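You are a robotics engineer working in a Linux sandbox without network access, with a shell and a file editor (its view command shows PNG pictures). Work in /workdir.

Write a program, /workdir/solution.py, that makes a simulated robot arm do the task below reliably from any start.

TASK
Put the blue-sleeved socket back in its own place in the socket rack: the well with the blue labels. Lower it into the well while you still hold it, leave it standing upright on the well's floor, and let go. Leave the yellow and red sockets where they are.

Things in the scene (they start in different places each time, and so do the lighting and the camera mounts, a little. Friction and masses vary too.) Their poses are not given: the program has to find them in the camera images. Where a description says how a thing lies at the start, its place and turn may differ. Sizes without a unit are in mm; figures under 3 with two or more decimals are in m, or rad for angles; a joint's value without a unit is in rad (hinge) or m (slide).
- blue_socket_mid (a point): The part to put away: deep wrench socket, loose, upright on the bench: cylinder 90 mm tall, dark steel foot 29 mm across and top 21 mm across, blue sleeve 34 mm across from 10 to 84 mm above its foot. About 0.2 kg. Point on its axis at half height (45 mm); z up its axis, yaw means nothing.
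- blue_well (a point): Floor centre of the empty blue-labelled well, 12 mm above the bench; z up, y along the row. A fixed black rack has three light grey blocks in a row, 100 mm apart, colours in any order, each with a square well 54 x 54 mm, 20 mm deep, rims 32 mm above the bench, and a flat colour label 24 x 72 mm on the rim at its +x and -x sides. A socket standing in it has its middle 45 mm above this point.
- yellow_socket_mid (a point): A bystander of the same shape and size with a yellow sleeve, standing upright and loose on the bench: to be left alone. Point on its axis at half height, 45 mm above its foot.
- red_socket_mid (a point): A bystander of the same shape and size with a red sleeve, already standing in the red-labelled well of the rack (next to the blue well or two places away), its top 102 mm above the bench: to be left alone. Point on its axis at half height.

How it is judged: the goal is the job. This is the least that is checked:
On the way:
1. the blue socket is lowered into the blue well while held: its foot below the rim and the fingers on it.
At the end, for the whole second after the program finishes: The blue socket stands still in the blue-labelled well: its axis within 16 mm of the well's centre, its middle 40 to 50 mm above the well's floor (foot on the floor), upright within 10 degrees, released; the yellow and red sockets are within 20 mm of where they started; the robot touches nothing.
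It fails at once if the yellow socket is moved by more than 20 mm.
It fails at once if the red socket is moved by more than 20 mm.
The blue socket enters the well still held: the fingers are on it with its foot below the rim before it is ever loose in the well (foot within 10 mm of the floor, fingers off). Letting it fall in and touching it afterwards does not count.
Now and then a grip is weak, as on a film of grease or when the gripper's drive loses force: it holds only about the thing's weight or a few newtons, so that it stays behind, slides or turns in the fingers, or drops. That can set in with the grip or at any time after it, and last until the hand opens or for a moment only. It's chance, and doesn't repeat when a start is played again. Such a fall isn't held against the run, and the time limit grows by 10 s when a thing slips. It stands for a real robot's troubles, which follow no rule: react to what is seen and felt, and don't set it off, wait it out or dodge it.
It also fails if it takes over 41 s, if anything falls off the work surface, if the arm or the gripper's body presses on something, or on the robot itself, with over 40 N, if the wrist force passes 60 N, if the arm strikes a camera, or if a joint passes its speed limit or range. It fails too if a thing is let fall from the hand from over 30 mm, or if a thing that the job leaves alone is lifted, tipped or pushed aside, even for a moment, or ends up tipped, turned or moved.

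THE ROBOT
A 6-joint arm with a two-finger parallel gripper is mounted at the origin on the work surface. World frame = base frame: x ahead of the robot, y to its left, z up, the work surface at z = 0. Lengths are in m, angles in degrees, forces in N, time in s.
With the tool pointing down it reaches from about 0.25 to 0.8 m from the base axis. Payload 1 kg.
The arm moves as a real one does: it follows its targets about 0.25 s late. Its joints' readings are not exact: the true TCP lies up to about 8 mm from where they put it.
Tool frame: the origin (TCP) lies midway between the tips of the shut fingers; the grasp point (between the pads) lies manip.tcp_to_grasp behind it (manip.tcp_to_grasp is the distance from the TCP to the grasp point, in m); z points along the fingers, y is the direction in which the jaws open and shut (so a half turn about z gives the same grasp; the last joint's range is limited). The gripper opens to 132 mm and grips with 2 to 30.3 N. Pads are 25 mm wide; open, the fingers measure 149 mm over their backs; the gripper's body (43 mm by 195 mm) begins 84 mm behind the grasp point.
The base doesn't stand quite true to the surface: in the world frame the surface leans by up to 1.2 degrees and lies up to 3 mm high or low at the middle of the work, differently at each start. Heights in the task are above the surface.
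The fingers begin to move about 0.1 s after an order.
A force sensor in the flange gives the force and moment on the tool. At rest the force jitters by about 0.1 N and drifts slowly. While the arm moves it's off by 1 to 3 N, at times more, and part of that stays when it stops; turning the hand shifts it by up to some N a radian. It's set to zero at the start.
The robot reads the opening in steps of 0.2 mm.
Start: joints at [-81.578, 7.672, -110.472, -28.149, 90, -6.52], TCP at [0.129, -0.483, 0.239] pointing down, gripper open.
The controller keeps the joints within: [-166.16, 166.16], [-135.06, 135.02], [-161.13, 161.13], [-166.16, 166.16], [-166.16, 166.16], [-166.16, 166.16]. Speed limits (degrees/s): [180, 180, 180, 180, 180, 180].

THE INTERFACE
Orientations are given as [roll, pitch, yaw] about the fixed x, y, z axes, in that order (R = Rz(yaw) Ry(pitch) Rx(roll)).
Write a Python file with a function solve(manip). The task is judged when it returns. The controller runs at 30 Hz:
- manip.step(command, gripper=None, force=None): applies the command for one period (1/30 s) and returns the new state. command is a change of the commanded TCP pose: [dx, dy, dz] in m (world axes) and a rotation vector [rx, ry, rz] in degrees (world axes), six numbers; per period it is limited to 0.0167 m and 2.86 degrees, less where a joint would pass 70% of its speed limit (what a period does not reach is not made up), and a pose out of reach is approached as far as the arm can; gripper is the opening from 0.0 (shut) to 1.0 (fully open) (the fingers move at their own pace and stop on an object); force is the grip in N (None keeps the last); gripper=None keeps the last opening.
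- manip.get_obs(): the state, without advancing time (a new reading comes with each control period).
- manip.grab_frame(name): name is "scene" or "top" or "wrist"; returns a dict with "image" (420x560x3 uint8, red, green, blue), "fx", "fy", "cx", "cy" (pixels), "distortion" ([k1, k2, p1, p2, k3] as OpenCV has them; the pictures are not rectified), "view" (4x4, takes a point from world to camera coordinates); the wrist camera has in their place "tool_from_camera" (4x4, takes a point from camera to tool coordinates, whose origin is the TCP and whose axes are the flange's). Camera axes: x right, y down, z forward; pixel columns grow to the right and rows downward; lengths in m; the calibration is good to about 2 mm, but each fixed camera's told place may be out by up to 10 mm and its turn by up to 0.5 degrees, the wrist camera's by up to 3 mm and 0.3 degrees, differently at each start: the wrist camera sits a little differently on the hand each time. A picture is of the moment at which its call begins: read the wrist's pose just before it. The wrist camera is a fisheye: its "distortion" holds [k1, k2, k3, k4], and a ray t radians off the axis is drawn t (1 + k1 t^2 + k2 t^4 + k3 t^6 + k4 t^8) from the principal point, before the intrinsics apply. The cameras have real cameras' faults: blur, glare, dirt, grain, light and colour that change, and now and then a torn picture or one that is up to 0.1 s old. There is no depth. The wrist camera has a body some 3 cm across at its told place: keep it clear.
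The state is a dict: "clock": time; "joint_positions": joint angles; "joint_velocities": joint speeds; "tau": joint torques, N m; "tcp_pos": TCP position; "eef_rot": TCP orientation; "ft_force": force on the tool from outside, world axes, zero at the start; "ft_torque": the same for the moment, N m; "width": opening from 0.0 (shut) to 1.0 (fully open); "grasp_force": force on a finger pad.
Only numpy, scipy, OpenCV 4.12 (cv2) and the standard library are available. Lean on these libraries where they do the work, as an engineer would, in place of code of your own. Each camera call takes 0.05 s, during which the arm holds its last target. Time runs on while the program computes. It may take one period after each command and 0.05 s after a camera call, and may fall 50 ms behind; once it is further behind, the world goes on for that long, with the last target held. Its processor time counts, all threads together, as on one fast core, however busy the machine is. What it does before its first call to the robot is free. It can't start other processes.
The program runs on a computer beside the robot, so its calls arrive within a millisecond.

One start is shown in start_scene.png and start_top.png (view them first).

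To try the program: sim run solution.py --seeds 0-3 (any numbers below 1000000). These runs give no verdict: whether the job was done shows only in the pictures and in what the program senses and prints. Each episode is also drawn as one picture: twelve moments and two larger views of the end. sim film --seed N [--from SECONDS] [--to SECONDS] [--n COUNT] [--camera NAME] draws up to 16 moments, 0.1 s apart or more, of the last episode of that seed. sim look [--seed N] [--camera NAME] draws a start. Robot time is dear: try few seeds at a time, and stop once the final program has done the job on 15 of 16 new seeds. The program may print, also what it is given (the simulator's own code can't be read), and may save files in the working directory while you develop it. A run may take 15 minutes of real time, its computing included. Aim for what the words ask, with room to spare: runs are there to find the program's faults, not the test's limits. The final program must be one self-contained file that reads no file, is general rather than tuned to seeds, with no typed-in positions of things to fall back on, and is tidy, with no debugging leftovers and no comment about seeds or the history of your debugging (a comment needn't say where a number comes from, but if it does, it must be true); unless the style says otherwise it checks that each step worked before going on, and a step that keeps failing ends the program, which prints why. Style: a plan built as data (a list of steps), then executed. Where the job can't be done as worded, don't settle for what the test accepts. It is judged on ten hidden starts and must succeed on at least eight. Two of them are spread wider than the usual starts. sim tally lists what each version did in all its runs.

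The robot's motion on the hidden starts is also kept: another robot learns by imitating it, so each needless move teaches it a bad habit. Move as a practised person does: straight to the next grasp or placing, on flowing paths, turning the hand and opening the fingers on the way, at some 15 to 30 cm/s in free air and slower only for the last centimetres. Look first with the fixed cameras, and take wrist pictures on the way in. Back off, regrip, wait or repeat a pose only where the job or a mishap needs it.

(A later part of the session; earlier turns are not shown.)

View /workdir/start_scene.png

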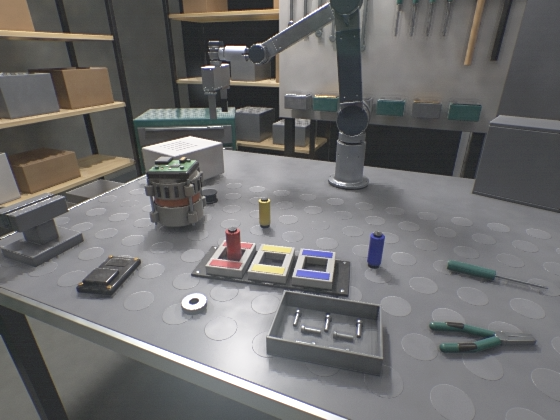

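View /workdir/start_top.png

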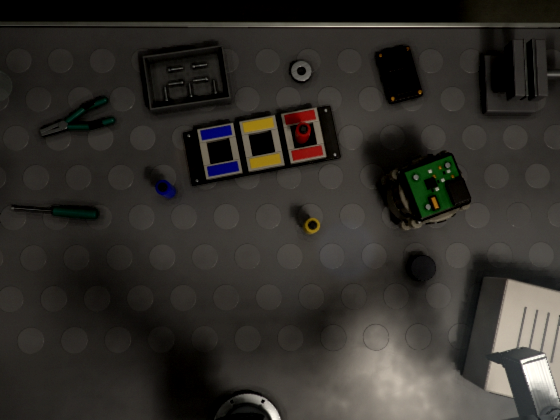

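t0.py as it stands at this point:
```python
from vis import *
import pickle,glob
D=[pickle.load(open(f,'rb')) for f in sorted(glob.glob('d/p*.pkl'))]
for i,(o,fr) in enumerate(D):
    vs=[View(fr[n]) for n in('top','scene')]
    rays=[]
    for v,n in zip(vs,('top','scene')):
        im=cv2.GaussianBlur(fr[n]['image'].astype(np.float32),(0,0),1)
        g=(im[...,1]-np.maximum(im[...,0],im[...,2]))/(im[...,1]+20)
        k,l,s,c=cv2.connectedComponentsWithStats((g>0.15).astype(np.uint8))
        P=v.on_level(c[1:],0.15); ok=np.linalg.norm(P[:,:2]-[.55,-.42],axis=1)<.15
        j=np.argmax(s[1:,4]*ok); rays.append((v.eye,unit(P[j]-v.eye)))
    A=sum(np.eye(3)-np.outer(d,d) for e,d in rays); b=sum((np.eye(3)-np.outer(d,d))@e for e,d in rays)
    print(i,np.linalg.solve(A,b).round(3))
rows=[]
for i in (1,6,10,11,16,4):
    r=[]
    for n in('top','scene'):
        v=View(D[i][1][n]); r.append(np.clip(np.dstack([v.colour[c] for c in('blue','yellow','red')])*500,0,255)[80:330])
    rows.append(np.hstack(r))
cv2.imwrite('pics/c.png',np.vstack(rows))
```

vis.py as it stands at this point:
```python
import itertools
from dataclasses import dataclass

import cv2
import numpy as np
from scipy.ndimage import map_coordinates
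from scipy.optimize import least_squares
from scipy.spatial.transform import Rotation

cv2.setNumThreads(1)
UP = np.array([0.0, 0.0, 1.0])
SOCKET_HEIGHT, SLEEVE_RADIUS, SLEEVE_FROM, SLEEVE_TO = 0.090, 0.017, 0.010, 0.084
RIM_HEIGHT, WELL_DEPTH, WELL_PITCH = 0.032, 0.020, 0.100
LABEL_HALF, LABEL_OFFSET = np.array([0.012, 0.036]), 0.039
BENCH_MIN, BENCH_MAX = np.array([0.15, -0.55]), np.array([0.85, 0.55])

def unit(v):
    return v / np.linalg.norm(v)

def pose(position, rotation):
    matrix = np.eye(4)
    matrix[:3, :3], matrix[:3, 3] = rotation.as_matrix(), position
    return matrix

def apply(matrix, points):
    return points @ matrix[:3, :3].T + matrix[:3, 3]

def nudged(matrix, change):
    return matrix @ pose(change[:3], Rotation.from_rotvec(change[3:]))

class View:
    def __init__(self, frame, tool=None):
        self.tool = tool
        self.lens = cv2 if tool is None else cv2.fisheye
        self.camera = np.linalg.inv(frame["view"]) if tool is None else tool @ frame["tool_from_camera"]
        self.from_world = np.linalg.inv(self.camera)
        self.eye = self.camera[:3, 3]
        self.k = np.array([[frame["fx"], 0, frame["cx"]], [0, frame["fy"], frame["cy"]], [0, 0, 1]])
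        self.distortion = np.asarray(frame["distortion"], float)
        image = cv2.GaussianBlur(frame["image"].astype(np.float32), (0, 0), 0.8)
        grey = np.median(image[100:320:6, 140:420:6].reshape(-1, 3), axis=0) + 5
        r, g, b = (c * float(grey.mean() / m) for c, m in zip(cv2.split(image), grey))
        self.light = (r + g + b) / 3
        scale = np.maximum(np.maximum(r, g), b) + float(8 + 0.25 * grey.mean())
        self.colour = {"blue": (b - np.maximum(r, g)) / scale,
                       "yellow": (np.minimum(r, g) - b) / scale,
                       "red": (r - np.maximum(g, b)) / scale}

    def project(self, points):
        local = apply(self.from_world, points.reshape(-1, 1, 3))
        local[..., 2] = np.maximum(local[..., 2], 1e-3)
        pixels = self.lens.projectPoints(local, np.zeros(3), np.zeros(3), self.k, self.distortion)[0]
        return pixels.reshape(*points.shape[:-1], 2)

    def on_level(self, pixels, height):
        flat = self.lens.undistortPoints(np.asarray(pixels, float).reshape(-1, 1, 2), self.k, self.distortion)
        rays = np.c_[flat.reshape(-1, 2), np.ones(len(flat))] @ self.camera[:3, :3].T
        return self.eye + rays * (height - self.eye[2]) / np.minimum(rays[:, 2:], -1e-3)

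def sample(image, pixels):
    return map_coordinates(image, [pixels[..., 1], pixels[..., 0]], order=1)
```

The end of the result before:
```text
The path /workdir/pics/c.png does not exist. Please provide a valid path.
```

```bash
cd /workdir; sed -i 's/g>0.15/g>0.08/' t0.py; python3 t0.py
```

View /workdir/pics/c.png

```text
0 [ 0.603 -0.447  0.164]
1 [ 0.572 -0.411  0.186]
2 [ 0.613 -0.416  0.166]
3 [ 0.64  -0.484  0.173]
4 [ 0.625 -0.426  0.172]
5 [ 0.611 -0.436  0.183]
6 [ 0.622 -0.422  0.174]
7 [ 0.611 -0.414  0.178]
8 [ 0.618 -0.43   0.178]
9 [ 0.624 -0.413  0.176]
10 [ 0.597 -0.457  0.17 ]
11 [ 0.596 -0.444  0.174]
12 [ 0.577 -0.448  0.178]
13 [ 0.565 -0.41   0.178]
14 [ 0.61  -0.473  0.176]
15 [ 0.61  -0.479  0.162]
16 [ 0.546 -0.399  0.164]
17 [ 0.562 -0.476  0.165]
18 [ 0.563 -0.439  0.17 ]
19 [ 0.596 -0.413  0.182]
[ WARN:0@0.517] global loadsave.cpp:1063 imwrite_ Unsupported depth image for selected encoder is fallbacked to CV_8U.
```

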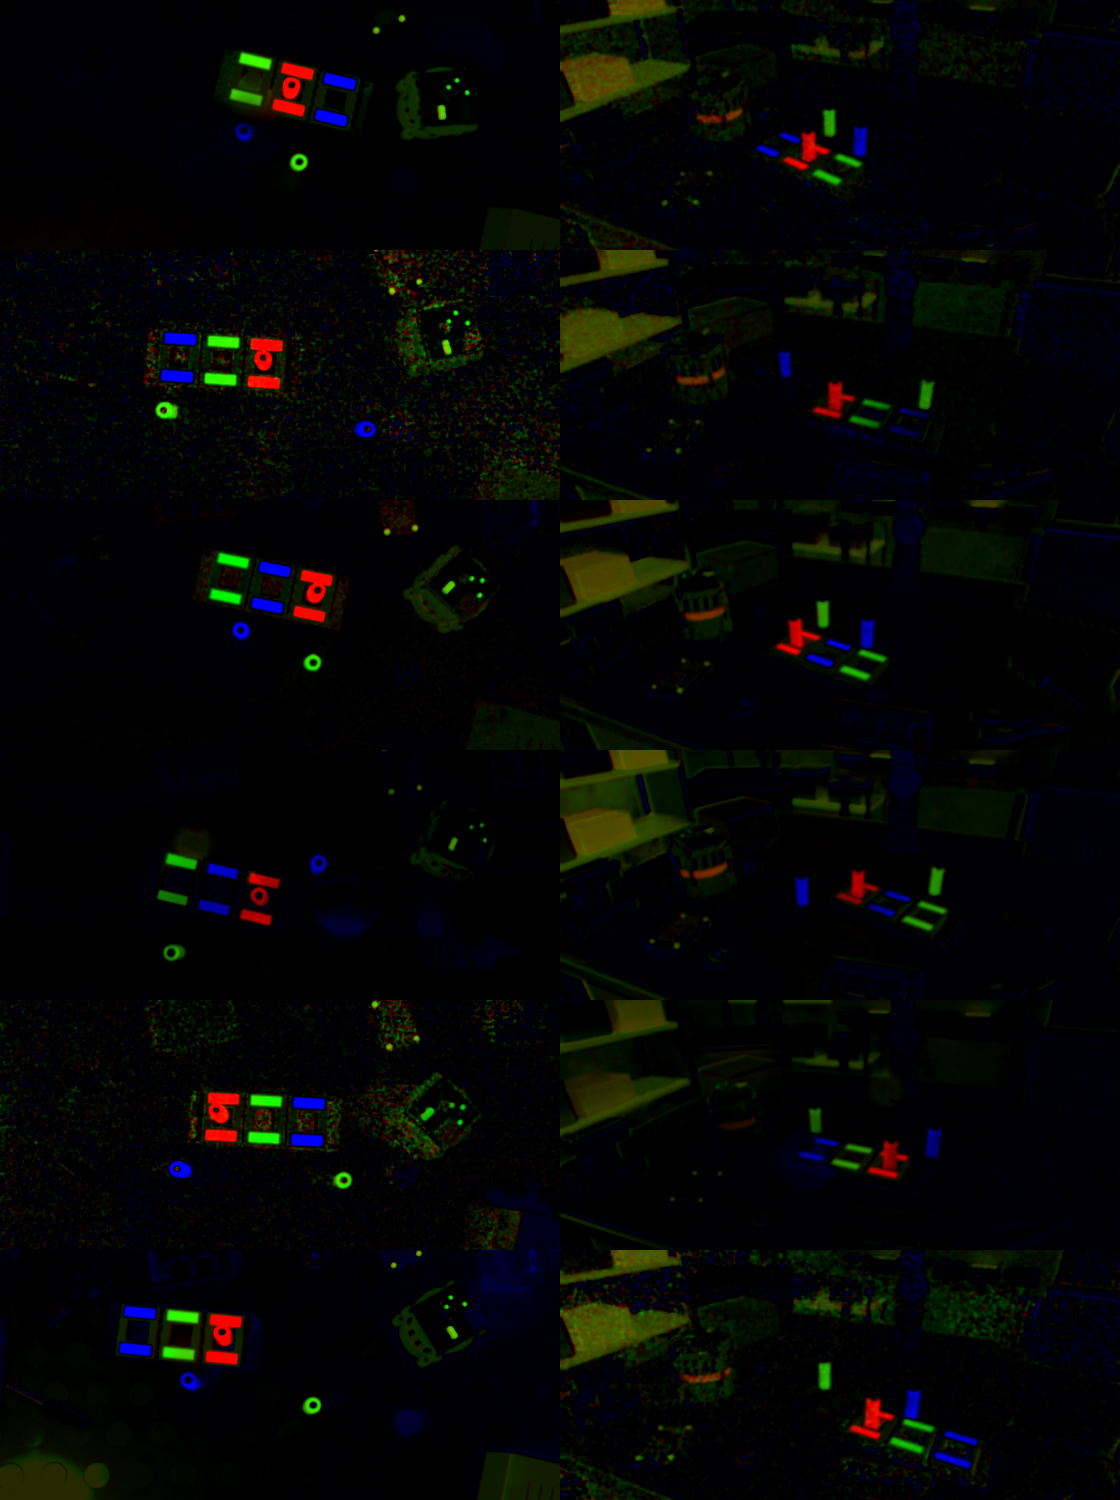

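```bash
cd /workdir; python3 - <<'E'
s=open('vis.py').read()
s=s.replace('''"red": (r - np.maximum(g, b)) / scale}''','''"red": (r - np.maximum(g, b)) / scale,
                       "green": (g - np.maximum(r, b)) / scale}''')
s+='''

def rectangle(centre, half, count):
    along = (np.arange(count) + 0.5) / count * 2 - 1
    across = along[::1] if False else np.array([-0.4, 0.4])
    ring = np.vstack([np.c_[np.ones(count), along], np.c_[-across, np.ones(2)],
                      np.c_[-np.ones(count), -along], np.c_[across, -np.ones(2)]])
    normals = np.where(np.abs(ring) == 1, ring, 0)
    flat = np.zeros(len(ring))
    return np.c_[centre + ring * half, flat], np.c_[-normals[:, 1], normals[:, 0], flat], np.c_[normals, flat]


def rack_outline(places):
    """Label edges, in the frame at the centre of the blue well's rim."""
    edges = [(colour, rectangle([side * LABEL_OFFSET, place * WELL_PITCH], LABEL_HALF, 7))
             for colour, place in places.items() for side in (-1, 1)]
    colours = np.concatenate([[colour] * len(edge[0]) for colour, edge in edges])
    parts = [np.vstack(part) for part in zip(*(edge for _, edge in edges))]
    return lambda eye: (colours, *parts)


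def sleeve_outline(colour):
    def outline(eye):
        facing = np.arctan2(eye[1], eye[0])
        spread = np.arccos(min(1.0, SLEEVE_RADIUS / max(np.hypot(*eye[:2]), 1e-6)))
        ends = np.array([SLEEVE_FROM, SLEEVE_TO]) - SOCKET_HEIGHT / 2
        points, tangents, outward = [], [], []
        def radial(angles):
            return np.c_[np.cos(angles), np.sin(angles), np.zeros(len(angles))]
        for end in ends:
            face_seen = (eye[2] - end) * end > 0
            middle, half = (facing + np.pi, np.pi - spread) if face_seen else (facing, spread)
            ring = radial(middle + half * np.linspace(-0.85, 0.85, max(2, int(8 * half))))
            points.append(SLEEVE_RADIUS * ring + end * UP)
            tangents.append(np.cross(UP, ring))
            outward.append(ring if face_seen else np.tile(np.sign(end) * UP, (len(ring), 1)))
        for side in (-1, 1):
            ring = radial(np.full(max(2, int(7 * spread)), facing + side * spread))
            points.append(SLEEVE_RADIUS * ring + np.outer(np.linspace(*(0.9 * ends), len(ring)), UP))
            tangents.append(np.tile(UP, (len(ring), 1)))
            outward.append(ring)
        points = np.vstack(points)
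        return np.full(len(points), colour), points, np.vstack(tangents), np.vstack(outward)
    return outline


def drawn(view, outline, where):
    colours, points, tangents, outward = outline(apply(np.linalg.inv(where), view.eye))
    pixels, along, out = view.project(apply(where, np.stack([points, points + 1e-3 * tangents, points + 1e-3 * outward])))
    normals = (along - pixels) @ np.array([[0, 1], [-1, 0]])
    normals *= np.sign(np.sum(normals * (out - pixels), axis=1, keepdims=True))
    return colours, points, pixels, normals / (np.linalg.norm(normals, axis=1, keepdims=True) + 1e-12)


def read(view, colours, pixels):
    values = np.zeros(pixels.shape[:-1])
    for colour in set(colours):
        values[colours == colour] = sample(view.colour[colour], pixels[colours == colour])
    return values


@dataclass
class Fit:
    pose: np.ndarray
    support: float
    contrast: float


def fit(view, outline, guess, freedom, reach=0.0, hidden=None):
    """Lay an outline on the colour edges near a guessed pose."""
    freedom = np.asarray(freedom, float)
    change = np.zeros(6)
    shift = np.zeros(2)
    for stage, span in enumerate((3.0, 3.0, 2.0)):
        colours, points, pixels, normals = drawn(view, outline, nudged(guess, change))
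        seen = np.ones(len(points), bool) if hidden is None else ~hidden(apply(nudged(guess, change), points))
        if seen.sum() < 12:
            return Fit(guess, 0.0, 0.0)
        colours, points, pixels, normals = colours[seen], points[seen], pixels[seen], normals[seen]
        if stage == 0 and reach:
            radius = reach * view.k[0, 0] / np.linalg.norm(guess[:3, 3] - view.eye)
            steps = np.linspace(-radius, radius, 2 * int(min(radius / 1.5, 7)) + 3)
            shifts = np.array(list(itertools.product(steps, steps)))
            gap = max(2.0, 0.6 * (steps[1] - steps[0]))
            inner, outer = (read(view, colours, (pixels + side * gap * normals)[:, None] + shifts) for side in (-1, 1))
            shift = shifts[np.argmax(np.clip(inner - outer, -0.25, 0.25).sum(axis=0))]
        offsets = np.arange(-span - 1, span + 1.01, 0.5)
        start = pixels + shift * (stage == 0)
        profile = read(view, colours, start[:, None] + offsets[:, None] * normals[:, None])
        drop = profile[:, :-4] - profile[:, 4:]
        strength = drop.max(axis=1)
        weight = np.maximum(drop - 0.6 * strength[:, None], 0) + 1e-9
        miss = weight @ offsets[2:-2] / weight.sum(axis=1) + np.sum((start - pixels) * normals, axis=1)
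        good = strength > max(0.03, 0.3 * np.percentile(strength, 70))
        trials = np.stack([apply(nudged(guess, change + step), points) for step in 1e-4 * np.eye(6)])
        slope = np.sum((view.project(trials) - pixels) * normals, axis=2).T / 1e-4
        wanted, trust = miss + slope @ change, good.astype(float)
        for _ in range(5):
            rows = slope * freedom * trust[:, None]
            change = freedom * np.linalg.solve(rows.T @ rows + np.eye(6), rows.T @ (wanted * trust))
            error = wanted - slope @ change
            trust = good / np.sqrt(1 + (error / 0.7) ** 2)
    agree = good & (np.abs(error) < 1.2)
    return Fit(nudged(guess, change), agree.mean(), float(np.mean(strength * agree)))


def upright(position, yaw=0.0):
    return pose(position, Rotation.from_euler("z", yaw))


def find_rack(view):
    cell = 0.005
    axes = [np.arange(lo, hi, cell) for lo, hi in zip(BENCH_MIN, BENCH_MAX)]
    grid = np.stack(np.meshgrid(*axes, [RIM_HEIGHT], indexing="ij"), axis=-1)[:, :, 0]
    pixels = view.project(grid).astype(np.float32)
    plans = {c: np.clip(cv2.remap(view.colour[c], pixels, None, cv2.INTER_LINEAR), 0, 0.3) for c in ("blue", "yellow", "red")}
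    patch = np.stack(np.meshgrid(*[np.arange(-15, 16) * cell] * 2, indexing="ij"), axis=-1)
    best = (-np.inf,)
    for yaw in np.radians(np.arange(-90, 90, 6)):
        row = np.array([-np.sin(yaw), np.cos(yaw)])
        across, along = np.abs(patch @ [row[1], -row[0]]), np.abs(patch @ row)
        label = (np.abs(across - LABEL_OFFSET) < LABEL_HALF[0]) & (along < LABEL_HALF[1])
        around = (across < 0.062) & (along < 0.048) & ~label
        kernel = label / label.sum() - around / around.sum()
        match = {c: np.sqrt(np.maximum(cv2.filter2D(plan, -1, kernel), 0)) for c, plan in plans.items()}
        moved = {(c, k): cv2.warpAffine(match[c], np.c_[np.eye(2), -k * WELL_PITCH / cell * row[::-1]], grid.shape[1::-1])
                 for c in ("yellow", "red") for k in (-2, -1, 1, 2)}
        for b, y, r in itertools.permutations(range(3)):
            _, score, _, (j, i) = cv2.minMaxLoc(match["blue"] + moved["yellow", y - b] + moved["red", r - b])
            if score > best[0]:
                best = (score, upright(grid[i, j], yaw), {"blue": 0, "yellow": y - b, "red": r - b})
    _, guess, places = best
    return fit(view, rack_outline(places), guess, [0.02, 0.02, 0, 0, 0, 0.1], 0.008), places


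def blobs(view, colour, level):
    count, labels, stats, _ = cv2.connectedComponentsWithStats((view.colour[colour] > level).astype(np.uint8))
    largest = [i for i in 1 + np.argsort(-stats[1:, cv2.CC_STAT_AREA])[:12] if stats[i, cv2.CC_STAT_AREA] > 40]
    return [cv2.findNonZero((labels == i).astype(np.uint8))[:, 0] for i in largest]
'''
open('vis.py','w').write(s)
E
cat > t1.py <<'E'
from vis import *
import pickle,glob,time
np.set_printoptions(precision=3,suppress=True,linewidth=200)
D=[pickle.load(open(f,'rb')) for f in sorted(glob.glob('d/p*.pkl'))]
for i,(o,fr) in enumerate(D):
  for n in('top','scene'):
    t=time.time(); v=View(fr[n]); t1=time.time(); f,pl=find_rack(v); t2=time.time()
    out=[]
    for c in ('blue','yellow'):
        fs=[]
        for b in blobs(v,c,0.15):
            p=v.on_level(b.mean(0),0.047)[0]
            if np.all(p[:2]>BENCH_MIN) and np.all(p[:2]<BENCH_MAX): fs.append(fit(v,sleeve_outline(c),upright(p),[.02,.02,0,0,0,0],0.01))
        fs.sort(key=lambda f:-f.support)
        out.append(f"{c} {fs[0].pose[:2,3]} {[round(float(f.support),2) for f in fs[:3]]}")
    print(i,n[:3],f.pose[:2,3],round(np.degrees(np.arctan2(f.pose[1,0],f.pose[0,0])),1),list(pl.values()),round(f.support,2),round(f.contrast,2),*out,f'{t1-t:.3f} {t2-t1:.3f} {time.time()-t2:.3f}')
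E
OMP_NUM_THREADS=1 python3 t1.py
```

```text
0 top [0.548 0.119] 13.1 [0, -1, 1] 0.61 0.23 blue [ 0.502 -0.123] [1.0, 0.57, 0.31] yellow [0.384 0.135] [1.0, 0.39, 0.34] 0.011 0.192 0.028
0 sce [0.576 0.107] 12.7 [0, -1, 1] 0.7 0.12 blue [ 0.53 -0.13] [0.89, 0.3, 0.3] yellow [0.411 0.121] [0.82, 0.39, 0.25] 0.010 0.182 0.023
1 top [ 0.591 -0.205] -14.1 [0, 2, 1] 0.22 0.08 blue [0.516 0.002] [0.91, 0.34, 0.29] yellow [ 0.446 -0.119] [1.0, 0.36, 0.34] 0.003 0.177 0.024
1 sce [ 0.572 -0.217] -12.7 [0, 2, 1] 0.59 0.12 blue [ 0.489 -0.005] [0.91, 0.48, 0.27] yellow [ 0.423 -0.125] [1.0, 0.45, 0.2] 0.002 0.182 0.026
2 top [0.596 0.084] -11.7 [0, 1, -1] 0.22 0.09 blue [0.435 0.192] [1.0, 0.55, 0.29] yellow [ 0.439 -0.126] [1.0, 0.66, 0.52] 0.004 0.176 0.036
2 sce [0.591 0.086] -9.6 [0, 1, -1] 0.6 0.13 blue [0.433 0.195] [0.89, 0.36, 0.11] yellow [ 0.452 -0.109] [0.93, 0.32, 0.2] 0.002 0.176 0.026
3 top [ 0.626 -0.022] 2.2 [0, -2, -1] 0.63 0.24 blue [ 0.48  -0.137] [1.0, 0.39, 0.31] yellow [0.44  0.091] [1.0, 0.42, 0.39] 0.003 0.185 0.029
3 sce [ 0.633 -0.012] 2.5 [0, -2, -1] 0.87 0.2 blue [ 0.499 -0.12 ] [0.91, 0.34, 0.11] yellow [0.46  0.102] [0.91, 0.39, 0.27] 0.002 0.183 0.025
4 top [0.626 0.253] -7.0 [0, -1, -2] 0.61 0.21 blue [0.506 0.127] [1.0, 0.34, 0.23] yellow [ 0.446 -0.145] [1.0, 0.36, 0.33] 0.003 0.181 0.025
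4 sce [0.623 0.248] -4.8 [0, -1, -2] 0.57 0.13 blue [0.502 0.123] [0.86, 0.32, 0.18] yellow [ 0.455 -0.148] [0.98, 0.36, 0.25] 0.003 0.178 0.025
5 top [ 0.617 -0.095] -12.0 [0, 1, 2] 0.62 0.25 blue [ 0.476 -0.258] [1.0, 0.36, 0.33] yellow [0.471 0.22 ] [1.0, 0.57, 0.34] 0.003 0.181 0.031
5 sce [ 0.617 -0.102] -11.9 [0, 1, 2] 0.54 0.07 blue [ 0.467 -0.271] [0.95, 0.23, 0.18] yellow [0.459 0.218] [0.89, 0.25, 0.18] 0.003 0.179 0.024
6 top [0.568 0.154] -3.8 [0, -1, -2] 0.62 0.25 blue [ 0.412 -0.274] [0.98, 0.4, 0.33] yellow [0.448 0.174] [0.96, 0.52, 0.43] 0.003 0.177 0.025
6 sce [0.573 0.154] -1.7 [0, -1, -2] 0.67 0.08 blue [ 0.419 -0.271] [0.93, 0.2] yellow [0.452 0.174] [0.82, 0.43, 0.3] 0.003 0.181 0.024
7 top [ 0.52  -0.008] 7.5 [0, -1, -2] 0.63 0.2 blue [0.467 0.142] [0.93, 0.5, 0.36] yellow [ 0.367 -0.168] [1.0, 0.48, 0.3] 0.002 0.181 0.022
7 sce [ 0.514 -0.006] 8.9 [0, -1, -2] 0.76 0.15 blue [0.463 0.143] [0.89, 0.32, 0.3] yellow [ 0.365 -0.162] [1.0, 0.57, 0.3] 0.002 0.169 0.023
8 top [ 0.632 -0.011] 8.1 [0, 2, 1] 0.63 0.28 blue [ 0.424 -0.249] [1.0, 0.36, 0.31] yellow [0.426 0.182] [1.0, 0.55, 0.53] 0.002 0.172 0.034
8 sce [ 0.652 -0.004] 7.9 [0, 2, 1] 0.71 0.13 blue [ 0.443 -0.235] [0.89, 0.3, 0.25] yellow [0.45  0.188] [0.89, 0.34, 0.32] 0.003 0.179 0.024
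9 top [ 0.573 -0.121] -7.2 [0, 1, 2] 0.61 0.22 blue [ 0.446 -0.147] [1.0, 0.44, 0.36] yellow [0.472 0.249] [1.0, 0.41, 0.3] 0.002 0.174 0.030
9 sce [ 0.565 -0.118] -7.5 [0, 1, 2] 0.69 0.15 blue [ 0.487 -0.118] [0.64, 0.2] yellow [0.461 0.255] [0.91, 0.41, 0.11] 0.003 0.177 0.021
10 top [ 0.592 -0.056] -10.7 [0, 1, -1] 0.62 0.22 blue [0.49  0.009] [1.0, 0.45, 0.45] yellow [ 0.421 -0.155] [1.0, 0.36, 0.34] 0.003 0.176 0.024
10 sce [ 0.6   -0.051] -8.9 [0, 1, -1] 0.58 0.12 blue [0.497 0.018] [0.89, 0.25, 0.2] yellow [ 0.428 -0.144] [0.95, 0.32, 0.25] 0.003 0.181 0.021
11 top [0.489 0.088] -13.1 [0, 1, -1] 0.3 0.06 blue [ 0.542 -0.143] [0.95, 0.39, 0.25] yellow [0.344 0.185] [1.0, 0.33, 0.32] 0.002 0.169 0.025
11 sce [0.504 0.082] -12.8 [0, 1, -1] 0.84 0.12 blue [ 0.556 -0.146] [0.82, 0.36, 0.36] yellow [0.365 0.18 ] [0.89, 0.39, 0.23] 0.003 0.171 0.020
12 top [0.584 0.024] -9.3 [0, 1, 2] 0.22 0.08 blue [0.481 0.109] [1.0, 0.42, 0.3] yellow [ 0.454 -0.099] [1.0, 0.52, 0.45] 0.002 0.175 0.023
12 sce [0.593 0.021] -10.1 [0, 1, 2] 0.91 0.18 blue [0.506 0.11 ] [0.84, 0.32, 0.3] yellow [ 0.47  -0.097] [0.89, 0.43, 0.25] 0.003 0.179 0.022
13 top [ 0.638 -0.036] -7.0 [0, 2, 1] 0.61 0.24 blue [ 0.51 -0.09] [1.0, 0.45, 0.33] yellow [0.482 0.119] [1.0, 0.58, 0.5] 0.002 0.174 0.027
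13 sce [ 0.634 -0.041] -6.4 [0, 2, 1] 0.59 0.13 blue [ 0.505 -0.088] [0.91, 0.27, 0.27] yellow [0.476 0.117] [0.91, 0.32, 0.11] 0.003 0.181 0.026
14 top [ 0.53  -0.079] 10.6 [0, -1, 1] 0.22 0.08 blue [0.573 0.206] [1.0, 0.5, 0.45] yellow [ 0.411 -0.125] [1.0, 0.59, 0.5] 0.004 0.182 0.025
14 sce [ 0.537 -0.082] 10.0 [0, -1, 1] 0.86 0.17 blue [0.586 0.2  ] [0.91, 0.34, 0.23] yellow [ 0.431 -0.122] [0.95, 0.55, 0.32] 0.004 0.185 0.025
15 top [ 0.612 -0.042] -12.9 [0, 2, 1] 0.22 0.08 blue [ 0.455 -0.101] [1.0, 0.48, 0.42] yellow [0.429 0.253] [1.0, 0.55, 0.34] 0.003 0.181 0.023
15 sce [ 0.622 -0.047] -11.5 [0, 2, 1] 0.54 0.11 blue [ 0.474 -0.095] [0.86, 0.34, 0.25] yellow [0.441 0.247] [0.91, 0.3, 0.16] 0.002 0.176 0.022
16 top [ 0.54  -0.128] -4.1 [0, 1, 2] 0.62 0.23 blue [0.437 0.166] [1.0, 0.43, 0.3] yellow [ 0.404 -0.202] [0.95, 0.57, 0.45] 0.003 0.182 0.026
16 sce [ 0.564 -0.11 ] -4.9 [0, 1, 2] 0.75 0.12 blue [0.462 0.182] [0.86, 0.39, 0.27] yellow [ 0.429 -0.178] [0.91, 0.39, 0.39] 0.003 0.179 0.022
17 top [ 0.632 -0.163] -4.3 [0, 1, -1] 0.63 0.24 blue [ 0.461 -0.139] [1.0, 0.24, 0.23] yellow [0.399 0.061] [1.0, 0.39, 0.36] 0.003 0.176 0.024
17 sce [ 0.655 -0.172] -2.2 [0, 1, -1] 0.6 0.12 blue [ 0.486 -0.142] [0.91, 0.27, 0.23] yellow [0.419 0.053] [0.95, 0.32, 0.25] 0.002 0.165 0.021
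18 top [ 0.563 -0.12 ] -11.5 [0, 1, 2] 0.58 0.2 blue [ 0.346 -0.345] [1.0, 0.39, 0.34] yellow [0.466 0.188] [1.0, 0.59, 0.39] 0.002 0.172 0.025
18 sce [ 0.572 -0.118] -11.7 [0, 1, 2] 0.86 0.15 blue [ 0.373 -0.327] [0.91, 0.25, 0.07] yellow [0.48  0.191] [0.64, 0.41, 0.14] 0.003 0.165 0.027
19 top [0.52  0.033] -12.1 [0, 1, 2] 0.22 0.09 blue [ 0.362 -0.252] [1.0, 0.59, 0.36] yellow [0.421 0.247] [1.0, 0.41, 0.4] 0.002 0.169 0.027
19 sce [0.504 0.023] -11.9 [0, 1, 2] 0.71 0.15 blue [ 0.36  -0.256] [0.95, 0.34, 0.32] yellow [0.408 0.239] [0.77, 0.43, 0.39] 0.003 0.167 0.025
```

```bash
cd /workdir; cat > t2.py <<'E'
import vis
from vis import *
import pickle,glob,time
D=[pickle.load(open(f,'rb')) for f in sorted(glob.glob('d/p*.pkl'))]
for off in (0.039,0.041,0.042,0.043,0.044,0.045):
    vis.LABEL_OFFSET=off
    print(off,[round(float(find_rack(View(D[i][1]['top']))[0].support),2) for i in (0,1,2,3,12,14)])
vis.LABEL_OFFSET=.043
ims=[]
for i in (0,3,12):
    v=View(D[i][1]['top']); f,pl=find_rack(v)
    g=np.stack(np.meshgrid(np.arange(-.08,.08,.0005),np.arange(-.28,.28,.0005),[0],indexing='ij'),-1)[:,:,0]
    im=cv2.remap(D[i][1]['top']['image'],v.project(apply(f.pose,g)).astype(np.float32),None,cv2.INTER_CUBIC)[...,::-1].copy()
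    for p in rack_outline(pl)(0)[1]: cv2.circle(im,(int((p[1]+.28)*2000),int((p[0]+.08)*2000)),2,(0,255,0),-1)
    ims.append(im)
cv2.imwrite('pics/c.png',np.vstack(ims))
E
OMP_NUM_THREADS=1 python3 t2.py
```

View /workdir/pics/c.png

```text
0.039 [0.61, 0.22, 0.22, 0.63, 0.22, 0.22]
0.041 [0.97, 0.8, 0.69, 0.63, 0.82, 0.91]
0.042 [1.0, 1.0, 1.0, 0.94, 1.0, 1.0]
0.043 [1.0, 1.0, 1.0, 0.98, 1.0, 1.0]
0.044 [1.0, 1.0, 1.0, 0.98, 1.0, 1.0]
0.045 [1.0, 1.0, 1.0, 0.98, 1.0, 1.0]
```

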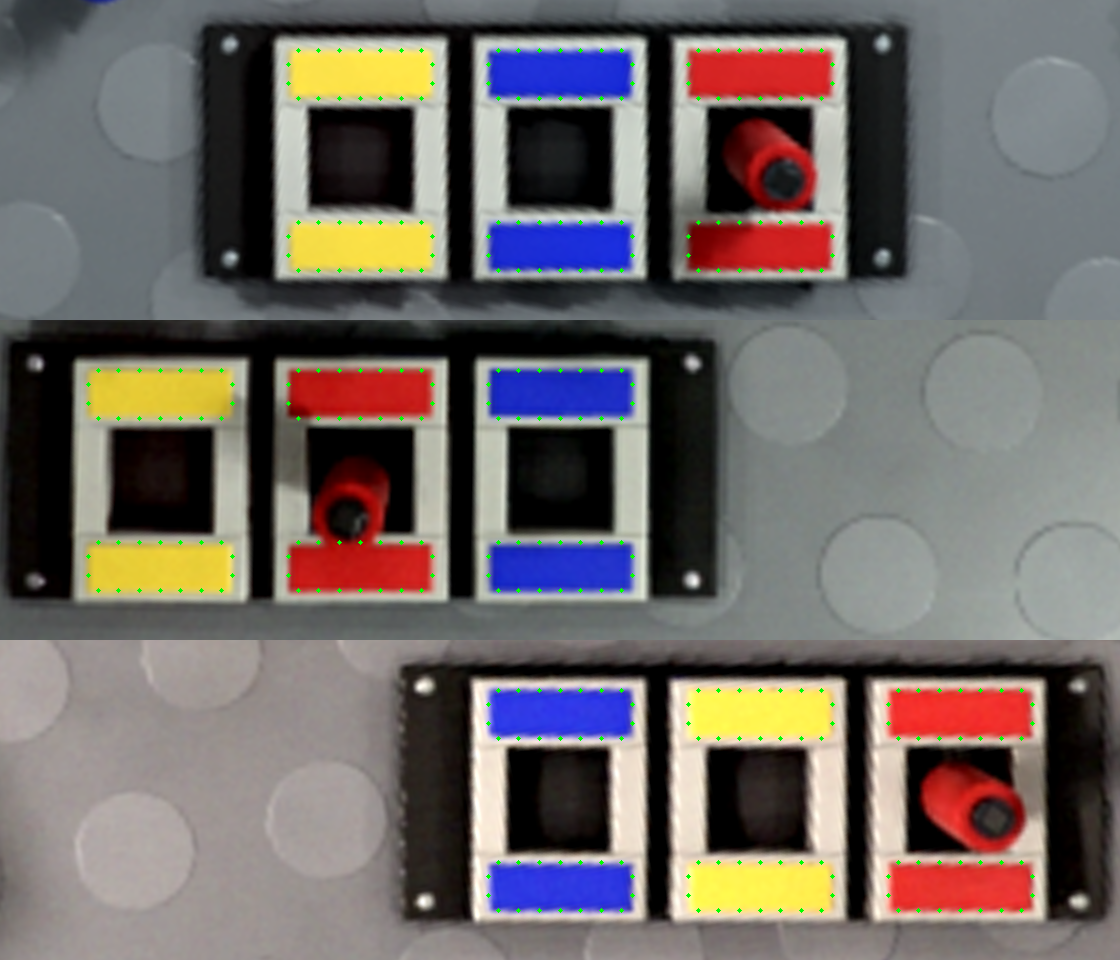

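```bash
cd /workdir; sed -i 's/np.array(\[0.012, 0.036\]), 0.039/np.array([0.012, 0.036]), 0.0435/' vis.py
cat > mot.py <<'E'

from scipy.interpolate import BSpline
from scipy.spatial.transform import Slerp
PERIOD = 1 / 30
def down(yaw): return Rotation.from_euler("xyz", [np.pi, 0, yaw])
class Arm:
    def __init__(self, manip):
        self.manip = manip
        self.state = manip.get_obs()
        self.aim = self.tool()
    def tool(self):
        return pose(self.state["tcp_pos"], Rotation.from_euler("xyz", self.state["eef_rot"], degrees=True))
    def step(self, target=None, opening=None, force=None):
        target = self.aim if target is None else target
        move = target[:3, 3] - self.aim[:3, 3]
        turn = Rotation.from_matrix(target[:3, :3] @ self.aim[:3, :3].T).as_rotvec()
        move *= min(1, 0.0165 / (np.linalg.norm(move) + 1e-9))
        turn *= min(1, np.radians(2.8) / (np.linalg.norm(turn) + 1e-9))
        self.aim = pose(self.aim[:3, 3] + move, Rotation.from_rotvec(turn) * Rotation.from_matrix(self.aim[:3, :3]))
        self.state = self.manip.step([*move, *np.degrees(turn)], None if opening is None else opening / 0.132, force)
    def look(self, name):
        self.state = self.manip.get_obs()
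        tool = self.tool()
        return View(self.manip.grab_frame(name), tool if name == "wrist" else None)
    def follow(self, route, rotation, speed=0.28, opening=None):
        corners = np.array([self.aim[:3, 3], *route()])
        degree = min(2, len(corners) - 1)
        knots = np.r_[[0] * degree, np.linspace(0, 1, len(corners) - degree + 1), [1] * degree]
        basis = BSpline.design_matrix(np.linspace(0, 1, 300), knots, degree).toarray()
        run = np.r_[0, np.cumsum(np.linalg.norm(np.diff(basis @ corners, axis=0), axis=1))]
        turning = Slerp([0, 1], Rotation.concatenate([Rotation.from_matrix(self.aim[:3, :3]), rotation]))
        done, pace, clock = 0.0, 0.0, self.state["clock"] - PERIOD
        while done < run[-1]:
            dt, clock = min(self.state["clock"] - clock, 0.1), self.state["clock"]
            left = run[-1] - done
            pace = min(speed, pace + 0.7 * dt, np.sqrt(0.02 ** 2 + 2 * 0.2 * left))
            done = min(done + pace * dt, run[-1])
            corners[1:] += (np.array(route()) - corners[1:]) * min(1, dt / 0.12)
            share = np.clip(done / run[-1] / 0.8, 0, 1)
            curve = basis @ corners
            self.step(pose([np.interp(done, run, c) for c in curve.T], turning(share * share * (3 - 2 * share))), opening)
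            yield left

def solve(manip):
    np.set_printoptions(precision=4,suppress=True)
    arm = Arm(manip)
    v = arm.look("top"); arm.look("scene")
    f, places = find_rack(v); rack = f.pose
    fs=[fit(v,sleeve_outline('blue'),upright(v.on_level(b.mean(0),0.047)[0]),[.02,.02,0,0,0,0],0.01) for b in blobs(v,'blue',.15)]
    sock = max(fs,key=lambda f:f.support).pose
    sock[2,3]=0.045
    print(rack[:3,3],sock[:3,3])
    arm.state=manip.get_obs()
    yaw=np.arctan2(sock[1,3],sock[0,3])*0.7
    def route():
        p=sock[:3,3]; return [p+[0,0,.15],p+[0,0,.06],p+[0,0,.010-.0115]]
    last=0
    for left in arm.follow(route,down(yaw),opening=0.075):
        if left<0.35 and arm.state['clock']-last>0.2:
            last=arm.state['clock']; w=arm.look('wrist')
            f=fit(w,sleeve_outline('blue'),sock,[.02,.02,.003,0,0,0],0.03)
            print(f'{last:.2f} left {left:.3f}',f.pose[:3,3],round(f.support,2),round(f.contrast,2))
            if f.support>.7: sock[:2,3]=f.pose[:2,3]
    for i in range(8): arm.step()
    arm.look('wrist')
    for i in range(25): arm.step(opening=0,force=25)
    arm.look('wrist')
    p0=arm.aim[:3,3].copy()
    def route():
        p=rack[:3,3]+[0,0,p0[2]]; return [p0+[0,0,.14],p+[0,0,.11],p+[0,0,.04],p+[0,0,-.01]]
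    for left in arm.follow(route,down(np.arctan2(rack[1,3],rack[0,3]))):
        if arm.state['clock']-last>0.2:
            last=arm.state['clock']; w=arm.look('wrist')
            f=fit(w,rack_outline(places),rack,[.02,.02,.01,.01,.01,.03],0.03)
            print(f'{last:.2f} left {left:.3f}',f.pose[:3,3],round(f.support,2),round(f.contrast,2))
            if f.support>.6: rack[:2,3]=f.pose[:2,3]
    for i in range(6): arm.step()
    f0=arm.state['ft_force'][2]
    for i in range(60):
        t=arm.aim.copy(); t[2,3]-=.0005; arm.step(t)
        if arm.state['ft_force'][2]-f0>3: break
    for i in range(12): arm.step()
    arm.look('wrist')
    for i in range(15): arm.step(opening=.07)
    p0=arm.aim[:3,3].copy()
    for left in arm.follow(lambda:[p0+[0,0,.09]],Rotation.from_matrix(arm.aim[:3,:3])): pass
    for i in range(8): arm.step()
    arm.look('wrist');arm.look('top');arm.look('scene')
E
cat > rec.py <<'E'


_solve = solve
class _Rec:
    def __init__(s, m): s.m=m; s.tcp_to_grasp=m.tcp_to_grasp; s.steps=[]; s.frames=[]; s.o=None; s.MotionError=m.MotionError
    def get_obs(s): s.o=s.m.get_obs(); return s.o
    def step(s,c,gripper=None,force=None):
        s.o=s.m.step(c,gripper,force); s.steps.append((list(c),gripper,s.o)); return s.o
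    def grab_frame(s,n):
        f=s.m.grab_frame(n); s.frames.append((n,s.o,f)); return f
def solve(manip):
    import pickle,os
    r=_Rec(manip)
    try: _solve(r)
    finally:
        k=len(os.listdir('/workdir/r')); print('rec',k)
        pickle.dump((r.steps,r.frames),open(f'/workdir/r/{k:03d}.pkl','wb'))
E
mkdir -p r; cat vis.py mot.py rec.py > dev.py; sim run dev.py --seeds 0-2
```

```text
seed 0: ran (11.97 s, 0.15 s of it while the program computed)
  peaks (forces smoothed over 0.04 s; joint_speed as a share of its limit): {'wrist_N': 13.46, 'joint_speed': 0.26}
  printed:
    [ 0.5914 -0.2056  0.032 ] [0.5163 0.0022 0.045 ]
    1.88 left 0.343 [0.5038 0.0123 0.0415] 0.84 0.11
    2.10 left 0.282 [0.5031 0.0119 0.0421] 0.91 0.07
    2.32 left 0.221 [0.5021 0.0101 0.042 ] 0.89 0.07
    2.53 left 0.162 [0.5012 0.0094 0.0433] 0.74 0.05
    2.75 left 0.110 [0.4997 0.0057 0.0418] 0.82 0.06
    2.97 left 0.068 [0.4987 0.0031 0.0408] 0.86 0.07
    3.18 left 0.036 [0.4996 0.0023 0.0392] 1.0 0.08
    3.40 left 0.013 [0.4991 0.0021 0.0384] 1.0 0.08
    3.62 left 0.001 [0.4989 0.002  0.0387] 1.0 0.08
    4.90 left 0.419 [ 0.5805 -0.2043  0.0266] 0.86 0.12
    5.12 left 0.388 [ 0.5805 -0.2042  0.0265] 0.87 0.11
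    5.33 left 0.331 [ 0.5803 -0.2041  0.0261] 0.9 0.11
    5.55 left 0.271 [ 0.5803 -0.2042  0.0239] 0.74 0.09
    5.77 left 0.210 [ 0.5806 -0.2048  0.0198] 0.62 0.06
    5.98 left 0.151 [ 0.5796 -0.2029  0.0185] 0.45 0.04
    6.20 left 0.101 [ 0.5787 -0.2007  0.0188] 0.4 0.03
    6.42 left 0.061 [ 0.5782 -0.1993  0.0209] 0.31 0.02
    6.63 left 0.031 [ 0.5785 -0.1999  0.025 ] 0.36 0.02
    6.85 left 0.010 [ 0.5797 -0.1896  0.0004] 0.37 0.02
    rec 1
seed 1: ran (11.25 s, 0.15 s of it while the program computed)
  peaks (forces smoothed over 0.04 s; joint_speed as a share of its limit): {'wrist_N': 13.63, 'joint_speed': 0.24}
  printed:
    [0.5503 0.1194 0.032 ] [ 0.5024 -0.1232  0.045 ]
    1.52 left 0.345 [ 0.5063 -0.1244  0.0452] 0.96 0.12
    1.73 left 0.284 [ 0.5067 -0.1237  0.0451] 1.0 0.11
    1.95 left 0.224 [ 0.5057 -0.1257  0.0442] 1.0 0.11
    2.17 left 0.164 [ 0.5051 -0.127   0.0427] 1.0 0.1
    2.38 left 0.112 [ 0.5102 -0.1232  0.0431] 0.93 0.1
    2.60 left 0.069 [ 0.504  -0.1297  0.043 ] 1.0 0.09
    2.82 left 0.037 [ 0.5035 -0.13    0.0408] 1.0 0.1
    3.03 left 0.014 [ 0.5051 -0.1305  0.0371] 1.0 0.09
    3.25 left 0.001 [ 0.5034 -0.1305  0.0396] 1.0 0.09
    4.57 left 0.442 [0.5506 0.113  0.0283] 0.98 0.13
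    4.78 left 0.411 [0.5507 0.1132 0.0283] 0.99 0.13
    5.00 left 0.355 [0.5505 0.1132 0.0285] 1.0 0.13
    5.22 left 0.294 [0.5501 0.1137 0.0278] 1.0 0.14
    5.43 left 0.233 [0.5495 0.1134 0.0274] 1.0 0.13
    5.65 left 0.173 [0.5493 0.1128 0.0269] 1.0 0.13
    5.87 left 0.119 [0.5493 0.1117 0.0269] 0.99 0.12
    6.08 left 0.076 [0.5499 0.1111 0.0273] 0.93 0.1
    6.30 left 0.041 [0.5499 0.1105 0.0269] 0.89 0.1
    6.52 left 0.017 [0.5502 0.1102 0.0265] 0.81 0.09
    6.73 left 0.002 [0.5505 0.1101 0.0272] 0.76 0.09
    rec 2
seed 2: ran (12.23 s, 0.15 s of it while the program computed)
  peaks (forces smoothed over 0.04 s; joint_speed as a share of its limit): {'wrist_N': 14.48, 'joint_speed': 0.29}
  printed:
    [0.5966 0.0838 0.032 ] [0.4351 0.192  0.045 ]
    2.28 left 0.350 [0.4182 0.2017 0.0446] 0.6 0.03
    2.50 left 0.289 [0.4169 0.2007 0.0448] 0.55 0.02
    2.72 left 0.228 [0.4164 0.1939 0.044 ] 0.77 0.03
    2.93 left 0.168 [0.4164 0.1913 0.0444] 0.88 0.04
    3.15 left 0.116 [0.4167 0.1894 0.0449] 0.95 0.05
    3.37 left 0.072 [0.4168 0.1884 0.0443] 1.0 0.08
    3.58 left 0.039 [0.4169 0.1882 0.0432] 1.0 0.08
    3.80 left 0.015 [0.4171 0.1882 0.0431] 1.0 0.09
    4.02 left 0.002 [0.4169 0.1881 0.0429] 1.0 0.09
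    5.33 left 0.402 [0.5787 0.0817 0.0281] 0.97 0.14
    5.55 left 0.371 [0.5787 0.0817 0.0279] 0.97 0.14
    5.77 left 0.315 [0.5786 0.0817 0.0281] 0.97 0.13
    5.98 left 0.254 [0.5785 0.0815 0.0278] 0.97 0.13
    6.20 left 0.193 [0.5783 0.0818 0.0271] 0.99 0.12
    6.42 left 0.137 [0.5779 0.0821 0.0276] 0.99 0.12
    6.63 left 0.089 [0.5777 0.0825 0.0281] 0.99 0.1
    6.85 left 0.052 [0.5775 0.0826 0.0279] 0.9 0.09
    7.07 left 0.024 [0.5776 0.0827 0.0289] 0.92 0.09
    7.28 left 0.006 [0.5779 0.0828 0.029 ] 0.81 0.08
    rec 0
seed 0 drawn, picture: /workdir/pics/film_23_0.png
seed 1 drawn, picture: /workdir/pics/film_23_1.png
seed 2 drawn, picture: /workdir/pics/film_23_2.png
3 run
```

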